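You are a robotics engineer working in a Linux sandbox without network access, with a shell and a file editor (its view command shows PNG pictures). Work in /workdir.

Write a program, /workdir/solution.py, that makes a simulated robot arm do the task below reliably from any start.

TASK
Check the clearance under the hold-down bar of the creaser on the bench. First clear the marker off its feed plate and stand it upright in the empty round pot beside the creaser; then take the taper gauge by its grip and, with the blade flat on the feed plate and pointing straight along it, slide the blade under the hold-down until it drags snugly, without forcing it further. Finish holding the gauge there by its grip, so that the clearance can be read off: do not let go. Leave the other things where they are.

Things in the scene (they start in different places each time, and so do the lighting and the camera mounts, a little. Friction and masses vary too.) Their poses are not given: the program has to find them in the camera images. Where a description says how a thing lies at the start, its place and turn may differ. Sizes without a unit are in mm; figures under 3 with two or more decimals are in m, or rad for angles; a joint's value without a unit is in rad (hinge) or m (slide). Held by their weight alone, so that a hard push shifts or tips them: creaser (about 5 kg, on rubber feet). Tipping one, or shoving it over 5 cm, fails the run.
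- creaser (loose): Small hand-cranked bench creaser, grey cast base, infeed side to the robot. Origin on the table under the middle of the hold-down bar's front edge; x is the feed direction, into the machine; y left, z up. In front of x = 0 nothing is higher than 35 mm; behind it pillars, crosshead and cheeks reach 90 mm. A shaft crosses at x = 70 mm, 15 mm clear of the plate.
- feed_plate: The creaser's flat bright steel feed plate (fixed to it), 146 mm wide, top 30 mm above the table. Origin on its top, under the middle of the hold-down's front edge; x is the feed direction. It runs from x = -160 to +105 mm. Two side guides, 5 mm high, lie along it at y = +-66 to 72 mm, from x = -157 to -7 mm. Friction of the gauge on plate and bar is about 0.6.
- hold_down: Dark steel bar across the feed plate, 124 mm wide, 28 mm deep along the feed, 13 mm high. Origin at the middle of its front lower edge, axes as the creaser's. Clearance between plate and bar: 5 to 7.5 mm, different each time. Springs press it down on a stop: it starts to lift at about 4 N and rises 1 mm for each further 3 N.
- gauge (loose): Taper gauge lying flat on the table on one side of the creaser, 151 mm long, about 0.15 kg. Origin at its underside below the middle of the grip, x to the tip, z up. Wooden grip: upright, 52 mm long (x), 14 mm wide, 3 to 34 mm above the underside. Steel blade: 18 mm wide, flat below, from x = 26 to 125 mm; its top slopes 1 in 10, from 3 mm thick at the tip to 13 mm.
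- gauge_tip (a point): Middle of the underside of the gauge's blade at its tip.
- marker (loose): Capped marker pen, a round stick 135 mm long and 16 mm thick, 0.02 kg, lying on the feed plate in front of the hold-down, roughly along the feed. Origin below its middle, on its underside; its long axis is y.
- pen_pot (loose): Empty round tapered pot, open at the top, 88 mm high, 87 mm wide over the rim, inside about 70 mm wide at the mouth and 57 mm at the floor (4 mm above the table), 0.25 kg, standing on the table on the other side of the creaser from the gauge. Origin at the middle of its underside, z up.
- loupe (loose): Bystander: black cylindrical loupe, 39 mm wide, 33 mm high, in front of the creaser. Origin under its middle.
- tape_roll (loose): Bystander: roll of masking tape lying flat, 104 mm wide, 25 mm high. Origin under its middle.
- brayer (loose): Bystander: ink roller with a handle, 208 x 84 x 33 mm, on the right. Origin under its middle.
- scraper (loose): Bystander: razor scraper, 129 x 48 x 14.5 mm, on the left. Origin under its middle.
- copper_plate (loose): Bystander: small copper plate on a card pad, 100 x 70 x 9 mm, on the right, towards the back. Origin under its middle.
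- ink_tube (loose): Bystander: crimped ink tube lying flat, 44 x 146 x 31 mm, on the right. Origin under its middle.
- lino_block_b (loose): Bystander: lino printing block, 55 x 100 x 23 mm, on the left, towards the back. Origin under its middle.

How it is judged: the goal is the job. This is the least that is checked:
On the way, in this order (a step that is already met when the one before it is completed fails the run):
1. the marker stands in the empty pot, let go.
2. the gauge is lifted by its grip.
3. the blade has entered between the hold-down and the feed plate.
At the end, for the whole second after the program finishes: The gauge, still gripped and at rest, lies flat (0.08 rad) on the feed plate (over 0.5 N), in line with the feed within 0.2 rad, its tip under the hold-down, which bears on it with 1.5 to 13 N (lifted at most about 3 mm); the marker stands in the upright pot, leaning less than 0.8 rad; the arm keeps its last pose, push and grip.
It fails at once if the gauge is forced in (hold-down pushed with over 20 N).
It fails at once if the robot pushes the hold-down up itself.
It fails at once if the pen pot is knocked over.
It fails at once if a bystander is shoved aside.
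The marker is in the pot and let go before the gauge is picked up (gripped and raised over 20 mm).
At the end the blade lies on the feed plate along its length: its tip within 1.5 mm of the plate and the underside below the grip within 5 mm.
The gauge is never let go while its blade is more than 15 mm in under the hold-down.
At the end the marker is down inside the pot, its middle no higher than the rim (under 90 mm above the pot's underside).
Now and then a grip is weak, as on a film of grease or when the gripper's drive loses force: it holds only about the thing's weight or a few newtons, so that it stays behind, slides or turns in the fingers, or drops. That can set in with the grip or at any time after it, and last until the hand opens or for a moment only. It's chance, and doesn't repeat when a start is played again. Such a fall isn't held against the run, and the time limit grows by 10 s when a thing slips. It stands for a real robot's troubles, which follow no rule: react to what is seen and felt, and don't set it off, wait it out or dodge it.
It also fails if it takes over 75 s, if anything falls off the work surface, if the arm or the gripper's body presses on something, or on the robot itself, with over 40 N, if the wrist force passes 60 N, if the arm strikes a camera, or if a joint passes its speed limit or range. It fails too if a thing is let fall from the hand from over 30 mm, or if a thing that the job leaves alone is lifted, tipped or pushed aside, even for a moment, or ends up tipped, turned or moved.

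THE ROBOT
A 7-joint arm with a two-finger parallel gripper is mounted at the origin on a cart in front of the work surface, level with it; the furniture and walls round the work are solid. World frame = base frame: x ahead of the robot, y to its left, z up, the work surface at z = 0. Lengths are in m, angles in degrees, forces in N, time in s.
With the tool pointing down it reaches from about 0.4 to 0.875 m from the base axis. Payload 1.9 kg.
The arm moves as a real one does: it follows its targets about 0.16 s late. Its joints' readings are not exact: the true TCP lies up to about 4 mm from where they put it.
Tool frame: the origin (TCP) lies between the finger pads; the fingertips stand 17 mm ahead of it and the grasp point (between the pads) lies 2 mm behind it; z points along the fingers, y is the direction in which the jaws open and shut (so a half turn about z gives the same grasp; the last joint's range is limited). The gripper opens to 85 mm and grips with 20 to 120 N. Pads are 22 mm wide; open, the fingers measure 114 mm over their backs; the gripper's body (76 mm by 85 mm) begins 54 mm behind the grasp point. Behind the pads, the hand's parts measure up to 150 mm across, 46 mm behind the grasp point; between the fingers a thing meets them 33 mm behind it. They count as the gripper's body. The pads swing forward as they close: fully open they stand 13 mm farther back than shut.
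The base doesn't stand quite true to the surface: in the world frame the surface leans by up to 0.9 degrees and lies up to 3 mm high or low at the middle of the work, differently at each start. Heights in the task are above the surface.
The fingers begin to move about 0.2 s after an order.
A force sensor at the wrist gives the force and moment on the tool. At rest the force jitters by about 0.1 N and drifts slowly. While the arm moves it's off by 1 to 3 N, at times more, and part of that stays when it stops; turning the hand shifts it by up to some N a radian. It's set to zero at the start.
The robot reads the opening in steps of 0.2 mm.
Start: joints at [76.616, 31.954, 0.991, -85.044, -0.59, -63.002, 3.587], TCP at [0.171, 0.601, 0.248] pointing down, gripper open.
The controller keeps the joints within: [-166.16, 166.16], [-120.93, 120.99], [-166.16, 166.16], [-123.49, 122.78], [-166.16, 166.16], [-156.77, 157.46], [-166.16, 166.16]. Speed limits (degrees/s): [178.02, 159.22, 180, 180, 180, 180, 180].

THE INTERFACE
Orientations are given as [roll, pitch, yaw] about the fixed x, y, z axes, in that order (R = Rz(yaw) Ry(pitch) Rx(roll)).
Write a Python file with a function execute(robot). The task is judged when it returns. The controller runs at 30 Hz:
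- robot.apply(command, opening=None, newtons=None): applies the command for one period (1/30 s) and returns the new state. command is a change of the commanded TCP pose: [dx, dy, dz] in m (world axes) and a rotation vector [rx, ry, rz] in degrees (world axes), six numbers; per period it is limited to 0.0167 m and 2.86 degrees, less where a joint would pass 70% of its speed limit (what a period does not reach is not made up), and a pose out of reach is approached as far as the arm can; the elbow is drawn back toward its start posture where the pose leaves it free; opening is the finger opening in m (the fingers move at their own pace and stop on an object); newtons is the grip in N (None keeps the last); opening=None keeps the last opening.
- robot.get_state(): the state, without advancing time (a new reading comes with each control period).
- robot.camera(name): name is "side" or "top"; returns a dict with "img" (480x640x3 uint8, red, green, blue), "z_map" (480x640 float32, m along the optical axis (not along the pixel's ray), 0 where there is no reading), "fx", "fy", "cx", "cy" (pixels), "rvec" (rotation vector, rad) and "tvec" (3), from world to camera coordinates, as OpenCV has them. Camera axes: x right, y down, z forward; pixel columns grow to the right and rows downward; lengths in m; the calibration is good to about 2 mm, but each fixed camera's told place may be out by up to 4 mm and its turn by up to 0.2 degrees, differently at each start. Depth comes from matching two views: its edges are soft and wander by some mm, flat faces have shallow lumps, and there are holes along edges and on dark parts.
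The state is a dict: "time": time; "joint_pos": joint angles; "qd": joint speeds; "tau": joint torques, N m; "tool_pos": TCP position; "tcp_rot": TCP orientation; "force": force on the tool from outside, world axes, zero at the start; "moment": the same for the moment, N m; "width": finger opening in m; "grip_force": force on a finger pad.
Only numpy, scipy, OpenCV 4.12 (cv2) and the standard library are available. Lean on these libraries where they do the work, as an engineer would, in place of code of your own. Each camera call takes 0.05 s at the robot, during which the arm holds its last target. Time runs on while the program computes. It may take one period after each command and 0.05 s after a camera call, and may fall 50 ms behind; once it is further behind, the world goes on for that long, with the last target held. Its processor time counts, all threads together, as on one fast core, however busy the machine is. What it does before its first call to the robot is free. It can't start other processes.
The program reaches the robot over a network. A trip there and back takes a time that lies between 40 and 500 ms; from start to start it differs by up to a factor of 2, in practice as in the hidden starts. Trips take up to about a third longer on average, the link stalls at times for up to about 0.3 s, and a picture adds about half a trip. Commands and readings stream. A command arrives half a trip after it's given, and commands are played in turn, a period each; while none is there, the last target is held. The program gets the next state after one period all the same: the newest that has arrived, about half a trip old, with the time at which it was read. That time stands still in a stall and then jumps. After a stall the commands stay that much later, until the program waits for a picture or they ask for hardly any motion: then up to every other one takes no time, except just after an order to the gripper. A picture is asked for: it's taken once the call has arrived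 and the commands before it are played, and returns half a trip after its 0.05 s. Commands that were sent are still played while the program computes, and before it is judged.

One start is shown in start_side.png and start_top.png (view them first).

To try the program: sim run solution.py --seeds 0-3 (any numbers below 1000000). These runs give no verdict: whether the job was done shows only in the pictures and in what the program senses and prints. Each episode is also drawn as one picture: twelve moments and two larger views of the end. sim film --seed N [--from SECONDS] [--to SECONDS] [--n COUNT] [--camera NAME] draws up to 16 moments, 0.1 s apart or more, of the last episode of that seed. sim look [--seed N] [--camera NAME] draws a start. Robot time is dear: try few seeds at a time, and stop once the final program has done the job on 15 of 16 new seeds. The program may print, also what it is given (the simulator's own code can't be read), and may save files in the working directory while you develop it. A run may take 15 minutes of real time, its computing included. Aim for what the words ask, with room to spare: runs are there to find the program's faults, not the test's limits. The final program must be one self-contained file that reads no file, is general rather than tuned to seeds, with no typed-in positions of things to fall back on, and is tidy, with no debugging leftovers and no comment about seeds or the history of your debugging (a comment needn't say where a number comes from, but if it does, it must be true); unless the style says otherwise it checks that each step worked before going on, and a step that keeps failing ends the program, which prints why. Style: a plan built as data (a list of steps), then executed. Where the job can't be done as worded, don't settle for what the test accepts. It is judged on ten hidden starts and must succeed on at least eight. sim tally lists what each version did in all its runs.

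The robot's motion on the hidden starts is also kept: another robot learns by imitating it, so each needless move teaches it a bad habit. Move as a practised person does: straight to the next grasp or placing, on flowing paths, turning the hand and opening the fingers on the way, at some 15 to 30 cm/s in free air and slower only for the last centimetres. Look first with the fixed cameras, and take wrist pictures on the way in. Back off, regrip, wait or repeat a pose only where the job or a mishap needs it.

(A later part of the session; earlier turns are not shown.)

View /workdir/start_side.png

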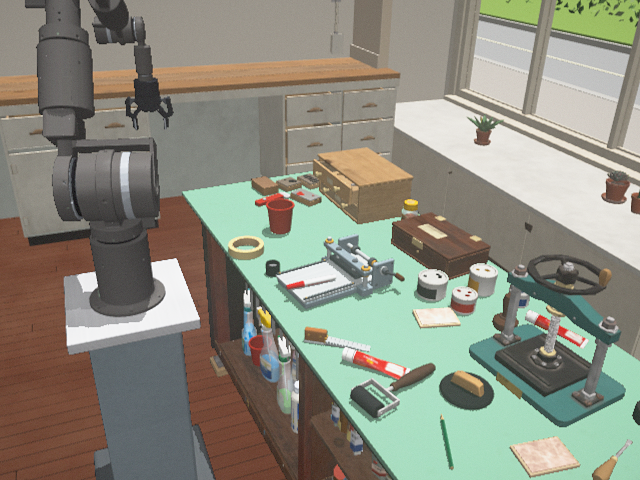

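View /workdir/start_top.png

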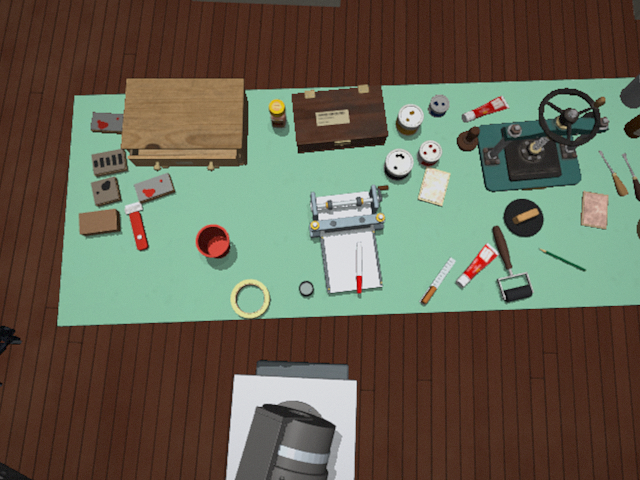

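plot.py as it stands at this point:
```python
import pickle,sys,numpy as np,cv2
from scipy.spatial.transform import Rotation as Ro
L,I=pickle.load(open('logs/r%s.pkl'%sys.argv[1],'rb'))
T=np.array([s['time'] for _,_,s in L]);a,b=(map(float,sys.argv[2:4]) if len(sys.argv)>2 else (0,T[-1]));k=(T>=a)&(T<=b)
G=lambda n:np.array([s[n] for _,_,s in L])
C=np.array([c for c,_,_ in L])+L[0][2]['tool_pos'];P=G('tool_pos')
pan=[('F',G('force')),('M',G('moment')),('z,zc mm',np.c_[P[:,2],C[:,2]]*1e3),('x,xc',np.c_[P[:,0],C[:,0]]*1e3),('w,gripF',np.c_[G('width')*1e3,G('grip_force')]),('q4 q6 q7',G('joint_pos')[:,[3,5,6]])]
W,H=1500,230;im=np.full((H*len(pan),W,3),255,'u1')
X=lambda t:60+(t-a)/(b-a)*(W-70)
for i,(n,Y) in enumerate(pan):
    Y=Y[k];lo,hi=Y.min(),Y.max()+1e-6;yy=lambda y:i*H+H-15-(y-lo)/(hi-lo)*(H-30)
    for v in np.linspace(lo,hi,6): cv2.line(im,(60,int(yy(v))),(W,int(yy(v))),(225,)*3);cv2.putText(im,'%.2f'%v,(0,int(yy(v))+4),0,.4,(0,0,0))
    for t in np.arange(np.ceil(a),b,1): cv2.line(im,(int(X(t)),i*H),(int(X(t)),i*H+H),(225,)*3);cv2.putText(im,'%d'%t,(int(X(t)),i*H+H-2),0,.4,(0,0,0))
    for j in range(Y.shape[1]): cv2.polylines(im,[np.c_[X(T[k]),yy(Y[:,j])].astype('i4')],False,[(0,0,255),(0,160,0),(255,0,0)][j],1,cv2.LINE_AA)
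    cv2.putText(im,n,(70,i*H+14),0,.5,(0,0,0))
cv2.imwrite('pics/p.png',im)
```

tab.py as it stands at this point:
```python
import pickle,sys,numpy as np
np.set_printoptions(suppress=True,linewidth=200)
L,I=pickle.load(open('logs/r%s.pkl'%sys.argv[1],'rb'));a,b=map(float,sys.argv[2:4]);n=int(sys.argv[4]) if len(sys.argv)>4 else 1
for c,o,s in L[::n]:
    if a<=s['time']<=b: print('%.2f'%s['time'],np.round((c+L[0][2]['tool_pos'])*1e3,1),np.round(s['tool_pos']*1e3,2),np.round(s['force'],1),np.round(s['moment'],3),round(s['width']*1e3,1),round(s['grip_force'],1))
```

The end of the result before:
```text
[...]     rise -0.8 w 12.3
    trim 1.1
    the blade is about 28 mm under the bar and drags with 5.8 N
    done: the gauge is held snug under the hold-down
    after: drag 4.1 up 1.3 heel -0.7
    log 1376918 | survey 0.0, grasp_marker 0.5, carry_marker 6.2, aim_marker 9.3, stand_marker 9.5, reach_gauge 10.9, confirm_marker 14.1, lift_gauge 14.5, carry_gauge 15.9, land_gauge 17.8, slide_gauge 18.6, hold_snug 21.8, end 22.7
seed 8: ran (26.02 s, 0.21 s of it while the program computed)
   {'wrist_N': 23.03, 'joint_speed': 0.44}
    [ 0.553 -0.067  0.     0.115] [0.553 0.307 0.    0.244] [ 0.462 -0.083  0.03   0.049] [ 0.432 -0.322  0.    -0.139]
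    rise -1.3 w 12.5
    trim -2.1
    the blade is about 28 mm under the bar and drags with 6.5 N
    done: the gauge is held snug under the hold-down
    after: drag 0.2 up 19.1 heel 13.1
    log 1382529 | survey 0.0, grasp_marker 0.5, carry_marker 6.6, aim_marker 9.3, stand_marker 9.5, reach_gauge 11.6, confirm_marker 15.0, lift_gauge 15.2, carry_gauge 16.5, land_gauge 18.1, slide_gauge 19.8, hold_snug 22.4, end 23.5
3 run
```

```bash
cd /workdir; python3 plot.py 1371472 16.5 23.8; cp pics/p.png pics/p1.png; python3 plot.py 1382529 17.8 24.7;  python3 tab.py 1371472 20.7 24 2; python3 tab.py 1382529 22 25 3
```

View /workdir/pics/p1.png

View /workdir/pics/p.png

```text
20.72 [418.8 -37.1  61.6] [414.49 -36.57  61.64] [-0.1 -0.6 -1.3] [-0.018 -0.313  0.022] 13.3 39.0
20.78 [419.8 -37.1  61.5] [415.33 -36.63  61.64] [-0.3 -0.7 -1.2] [-0.031 -0.297  0.025] 13.3 39.0
20.85 [420.7 -37.2  61.5] [416.16 -36.67  61.64] [-0.5 -0.6 -1.4] [-0.033 -0.259  0.015] 13.3 39.0
20.92 [421.6 -37.2  61.5] [417.   -36.72  61.61] [-0.5 -0.5 -1.5] [-0.025 -0.227  0.024] 13.3 38.9
20.98 [422.6 -37.3  61.5] [417.78 -36.76  61.6 ] [-1.6 -0.3 -1.8] [ 0.008 -0.056  0.029] 13.3 38.9
21.06 [423.5 -37.3  61.5] [418.28 -36.79  61.66] [-3.7 -0.6 -1.3] [0.029 0.271 0.02 ] 13.3 38.9
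21.12 [424.  -37.4  61.4] [418.68 -36.83  61.68] [-5.2 -0.5 -0.6] [0.06  0.583 0.026] 13.3 38.9
21.18 [424.  -37.4  61.4] [419.25 -36.88  61.68] [-6.5 -0.2 -0.5] [0.067 0.735 0.019] 13.3 38.9
21.25 [424.  -37.4  61.4] [420.06 -36.94  61.68] [-6.6  0.2 -0.4] [0.074 0.793 0.031] 13.3 38.9
21.32 [424.2 -37.4  61.4] [420.89 -37.    61.67] [-6.9  0.  -0.2] [0.055 0.859 0.021] 13.3 38.9
21.38 [424.3 -37.4  61.4] [421.58 -37.05  61.63] [-7.  -0.   0.3] [0.063 0.912 0.022] 13.3 39.0
21.45 [424.4 -37.4  61.4] [421.91 -37.07  61.59] [-7.6 -0.   0.9] [0.071 0.963 0.024] 13.3 39.0
21.52 [424.4 -37.4  61.4] [421.96 -37.09  61.51] [-8.2  0.1  1.5] [0.097 1.053 0.026] 13.3 39.0
21.58 [424.4 -37.4  61.4] [421.97 -37.1   61.45] [-8.7 -0.1  2.7] [0.129 1.137 0.026] 13.3 39.1
21.65 [424.5 -37.4  61.4] [421.97 -37.11  61.4 ] [-8.9  0.4  5.6] [ 0.208  1.291 -0.02 ] 13.3 39.5
21.72 [424.5 -37.4  61.5] [421.96 -37.12  61.37] [-8.3  0.9  9.9] [ 0.32   1.459 -0.054] 13.3 40.1
21.79 [424.5 -37.4  61.6] [421.96 -37.13  61.35] [-7.7  1.4 14.7] [ 0.438  1.663 -0.109] 13.3 40.8
21.86 [424.5 -37.4  62. ] [421.96 -37.13  61.32] [-7.4  1.9 18.9] [ 0.545  1.846 -0.141] 13.3 41.3
21.92 [424.5 -37.4  62.4] [421.95 -37.13  61.31] [-7.   2.3 22.4] [ 0.613  2.004 -0.181] 13.3 41.8
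21.98 [424.5 -37.4  62.8] [421.95 -37.14  61.29] [-6.5  2.6 26. ] [ 0.704  2.138 -0.197] 13.3 42.3
22.05 [424.5 -37.4  63.1] [421.95 -37.14  61.27] [-6.   2.9 29.3] [ 0.782  2.259 -0.248] 13.3 42.8
22.12 [422.7 -37.3  63.5] [421.94 -37.14  61.25] [-5.2  3.2 32.5] [ 0.866  2.283 -0.273] 13.3 43.3
22.18 [422.7 -37.3  63.7] [421.95 -37.14  61.19] [-4.6  3.5 33.6] [ 0.916  2.498 -0.252] 13.3 43.4
22.25 [422.7 -37.3  63.9] [421.96 -37.13  61.23] [-7.4  2.4 24.2] [ 0.661  2.272 -0.156] 13.3 42.3
22.32 [422.7 -37.3  62.8] [422.   -37.12  61.28] [-11.1   1.5  14.4] [ 0.458  2.177 -0.053] 13.3 40.8
22.39 [422.7 -37.3  62. ] [422.24 -37.13  61.38] [-9.5  0.2  3.4] [0.156 1.235 0.025] 13.3 39.4
22.45 [422.7 -37.3  61.8] [422.51 -37.1   61.6 ] [-8.5  0.1  1. ] [0.086 1.033 0.014] 13.3 39.1
22.52 [422.7 -37.3  61.7] [422.81 -37.07  61.86] [-7.7 -0.1 -0.5] [0.038 0.946 0.011] 13.3 38.9
22.58 [422.7 -37.3  61.7] [422.95 -37.05  61.87] [-7.9 -0.4 -0.9] [ 0.017  0.988 -0.   ] 13.3 38.9
22.65 [422.7 -37.3  61.7] [423.03 -37.04  61.78] [-8.1 -0.2 -0.7] [0.016 0.967 0.005] 13.3 39.0
22.73 [422.7 -37.3  61.7] [423.55 -37.05  61.52] [-8.2  0.1  0. ] [0.046 1.014 0.013] 13.3 39.0
22.78 [422.7 -37.3  61.7] [423.7  -37.06  61.41] [-8.5 -0.2  0.9] [0.05  1.102 0.006] 13.3 39.1
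22.85 [422.7 -37.3  61.7] [423.78 -37.07  61.35] [-9.8 -0.1  2.2] [0.086 1.335 0.016] 13.3 39.2
22.93 [422.7 -37.3  61.7] [423.82 -37.1   61.3 ] [-11.8   0.5   6.5] [ 0.218  1.932 -0.018] 13.3 39.7
22.98 [422.7 -37.3  61.7] [423.83 -37.11  61.27] [-13.9   1.1  11.3] [ 0.355  2.608 -0.032] 13.3 40.2
23.05 [422.7 -37.3  61.7] [423.84 -37.11  61.24] [-16.3   1.7  16.5] [ 0.505  3.333 -0.08 ] 13.3 40.8
23.12 [422.7 -37.3  61.7] [423.86 -37.12  61.22] [-18.6   2.5  21.5] [ 0.655  4.058 -0.11 ] 13.3 41.3
23.18 [422.7 -37.3  61.7] [423.85 -37.12  61.21] [-18.3   2.6  23.2] [ 0.706  4.128 -0.127] 13.3 41.5
23.26 [422.7 -37.3  61.7] [423.82 -37.12  61.23] [-12.4   1.8  18. ] [ 0.565  2.795 -0.131] 13.3 41.2
23.32 [422.7 -37.3  61.7] [423.82 -37.11  61.26] [-12.9   0.9  13.5] [ 0.376  2.561 -0.074] 13.3 40.6
23.38 [422.7 -37.3  61.7] [423.82 -37.11  61.25] [-13.    1.2  15.1] [ 0.431  2.676 -0.079] 13.3 40.7
23.46 [422.7 -37.3  61.7] [423.82 -37.11  61.25] [-12.7   1.3  15.1] [ 0.436  2.628 -0.081] 13.3 40.7
23.52 [422.7 -37.3  61.7] [423.82 -37.11  61.25] [-12.7   1.1  14.4] [ 0.412  2.559 -0.076] 13.3 40.7
23.58 [422.7 -37.3  61.7] [423.82 -37.11  61.25] [-12.5   1.1  14.2] [ 0.412  2.505 -0.067] 13.3 40.7
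23.66 [422.7 -37.3  61.7] [423.82 -37.11  61.25] [-12.3   1.1  13.9] [ 0.392  2.459 -0.078] 13.3 40.7
22.07 [455.5 -78.7  55.9] [452.04 -78.93  56.96] [-3.3  0.3  5. ] [-0.018  0.518  0.014] 13.3 42.9
22.17 [456.9 -78.6  55.9] [453.5  -78.74  56.94] [-3.8  0.1  5.5] [-0.016  0.527  0.009] 13.3 42.9
22.27 [458.3 -78.4  56. ] [455.04 -78.54  56.93] [-4.3  0.3  4.8] [-0.048  0.62   0.003] 13.3 42.8
22.38 [459.7 -78.2  55.9] [455.94 -78.4   56.93] [-6.6 -0.2  4.2] [-0.076  0.915  0.003] 13.3 42.8
22.48 [460.9 -78.1  55.9] [456.65 -78.3   56.93] [-8.5 -0.2  4.4] [-0.08   1.153  0.001] 13.3 42.7
22.57 [461.5 -78.   55.9] [457.76 -78.19  56.93] [-8.8 -0.1  4.9] [-0.079  1.248 -0.003] 13.3 42.7
22.67 [461.8 -78.   55.9] [458.71 -78.09  56.91] [-9.4 -0.   5.6] [-0.089  1.353  0.007] 13.3 42.7
22.77 [462.  -78.   55.9] [459.36 -78.02  56.9 ] [-9.9 -0.5  5.9] [-0.086  1.409  0.003] 13.3 42.7
22.87 [462.1 -78.   55.9] [459.8  -77.98  56.9 ] [-9.9 -0.3  5.4] [-0.101  1.397  0.005] 13.3 42.7
22.98 [462.1 -78.   55.9] [460.09 -77.95  56.9 ] [-10.   -0.3   5.4] [-0.099  1.398  0.007] 13.3 42.7
23.07 [462.1 -78.   55.9] [460.17 -77.94  56.9 ] [-10.4  -0.4   5.4] [-0.093  1.435  0.003] 13.3 42.6
23.18 [461.  -78.1  55.9] [460.17 -77.94  56.9 ] [-10.5  -0.4   5.9] [-0.097  1.463  0.01 ] 13.3 42.7
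23.27 [461.  -78.1  55.9] [460.17 -77.96  56.89] [-10.9   0.2   7. ] [-0.009  1.612 -0.039] 13.3 42.8
23.37 [461.  -78.1  55.9] [460.18 -77.96  56.88] [-11.1   0.2   8. ] [ 0.021  1.728 -0.041] 13.3 42.9
23.48 [461.  -78.1  56. ] [460.17 -77.97  56.86] [-11.6   0.4   9.7] [ 0.006  1.913 -0.042] 13.3 43.1
23.57 [461.  -78.1  56.1] [460.18 -77.97  56.85] [-12.2   0.2  11.6] [-0.006  2.109 -0.005] 13.3 43.2
23.67 [461.  -78.1  56.1] [460.17 -77.97  56.84] [-12.6   0.2  13.3] [-0.02   2.293 -0.003] 13.3 43.4
23.77 [461.  -78.1  56.1] [460.34 -78.08  56.81] [-9.2  0.3  9. ] [ 0.008  1.489 -0.142] 13.3 43.2
23.88 [461.  -78.1  56.1] [460.34 -78.09  56.8 ] [-11.1   0.8  12.4] [ 0.093  1.994 -0.198] 13.3 43.5
23.97 [461.  -78.1  56.1] [460.35 -78.09  56.79] [-12.    1.1  14. ] [ 0.132  2.23  -0.218] 13.3 43.7
24.07 [461.  -78.1  56.1] [460.35 -78.1   56.79] [-11.2   1.1  14.2] [ 0.149  2.122 -0.242] 13.3 43.8
24.17 [461.  -78.1  56.1] [460.35 -78.1   56.78] [-12.3   1.4  16. ] [ 0.176  2.427 -0.259] 13.3 43.9
24.27 [461.  -78.1  56.1] [460.35 -78.1   56.78] [-11.6   1.4  15.9] [ 0.171  2.302 -0.263] 13.3 43.9
24.38 [461.  -78.1  56.1] [460.35 -78.1   56.77] [-12.4   1.7  17.2] [ 0.2    2.499 -0.278] 13.3 44.1
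24.48 [461.  -78.1  56.1] [460.35 -78.1   56.77] [-12.    1.6  17.8] [ 0.193  2.488 -0.285] 13.3 44.1
24.57 [461.  -78.1  56.1] [460.34 -78.1   56.77] [-11.2   1.8  17.8] [ 0.204  2.333 -0.273] 13.3 44.2
```

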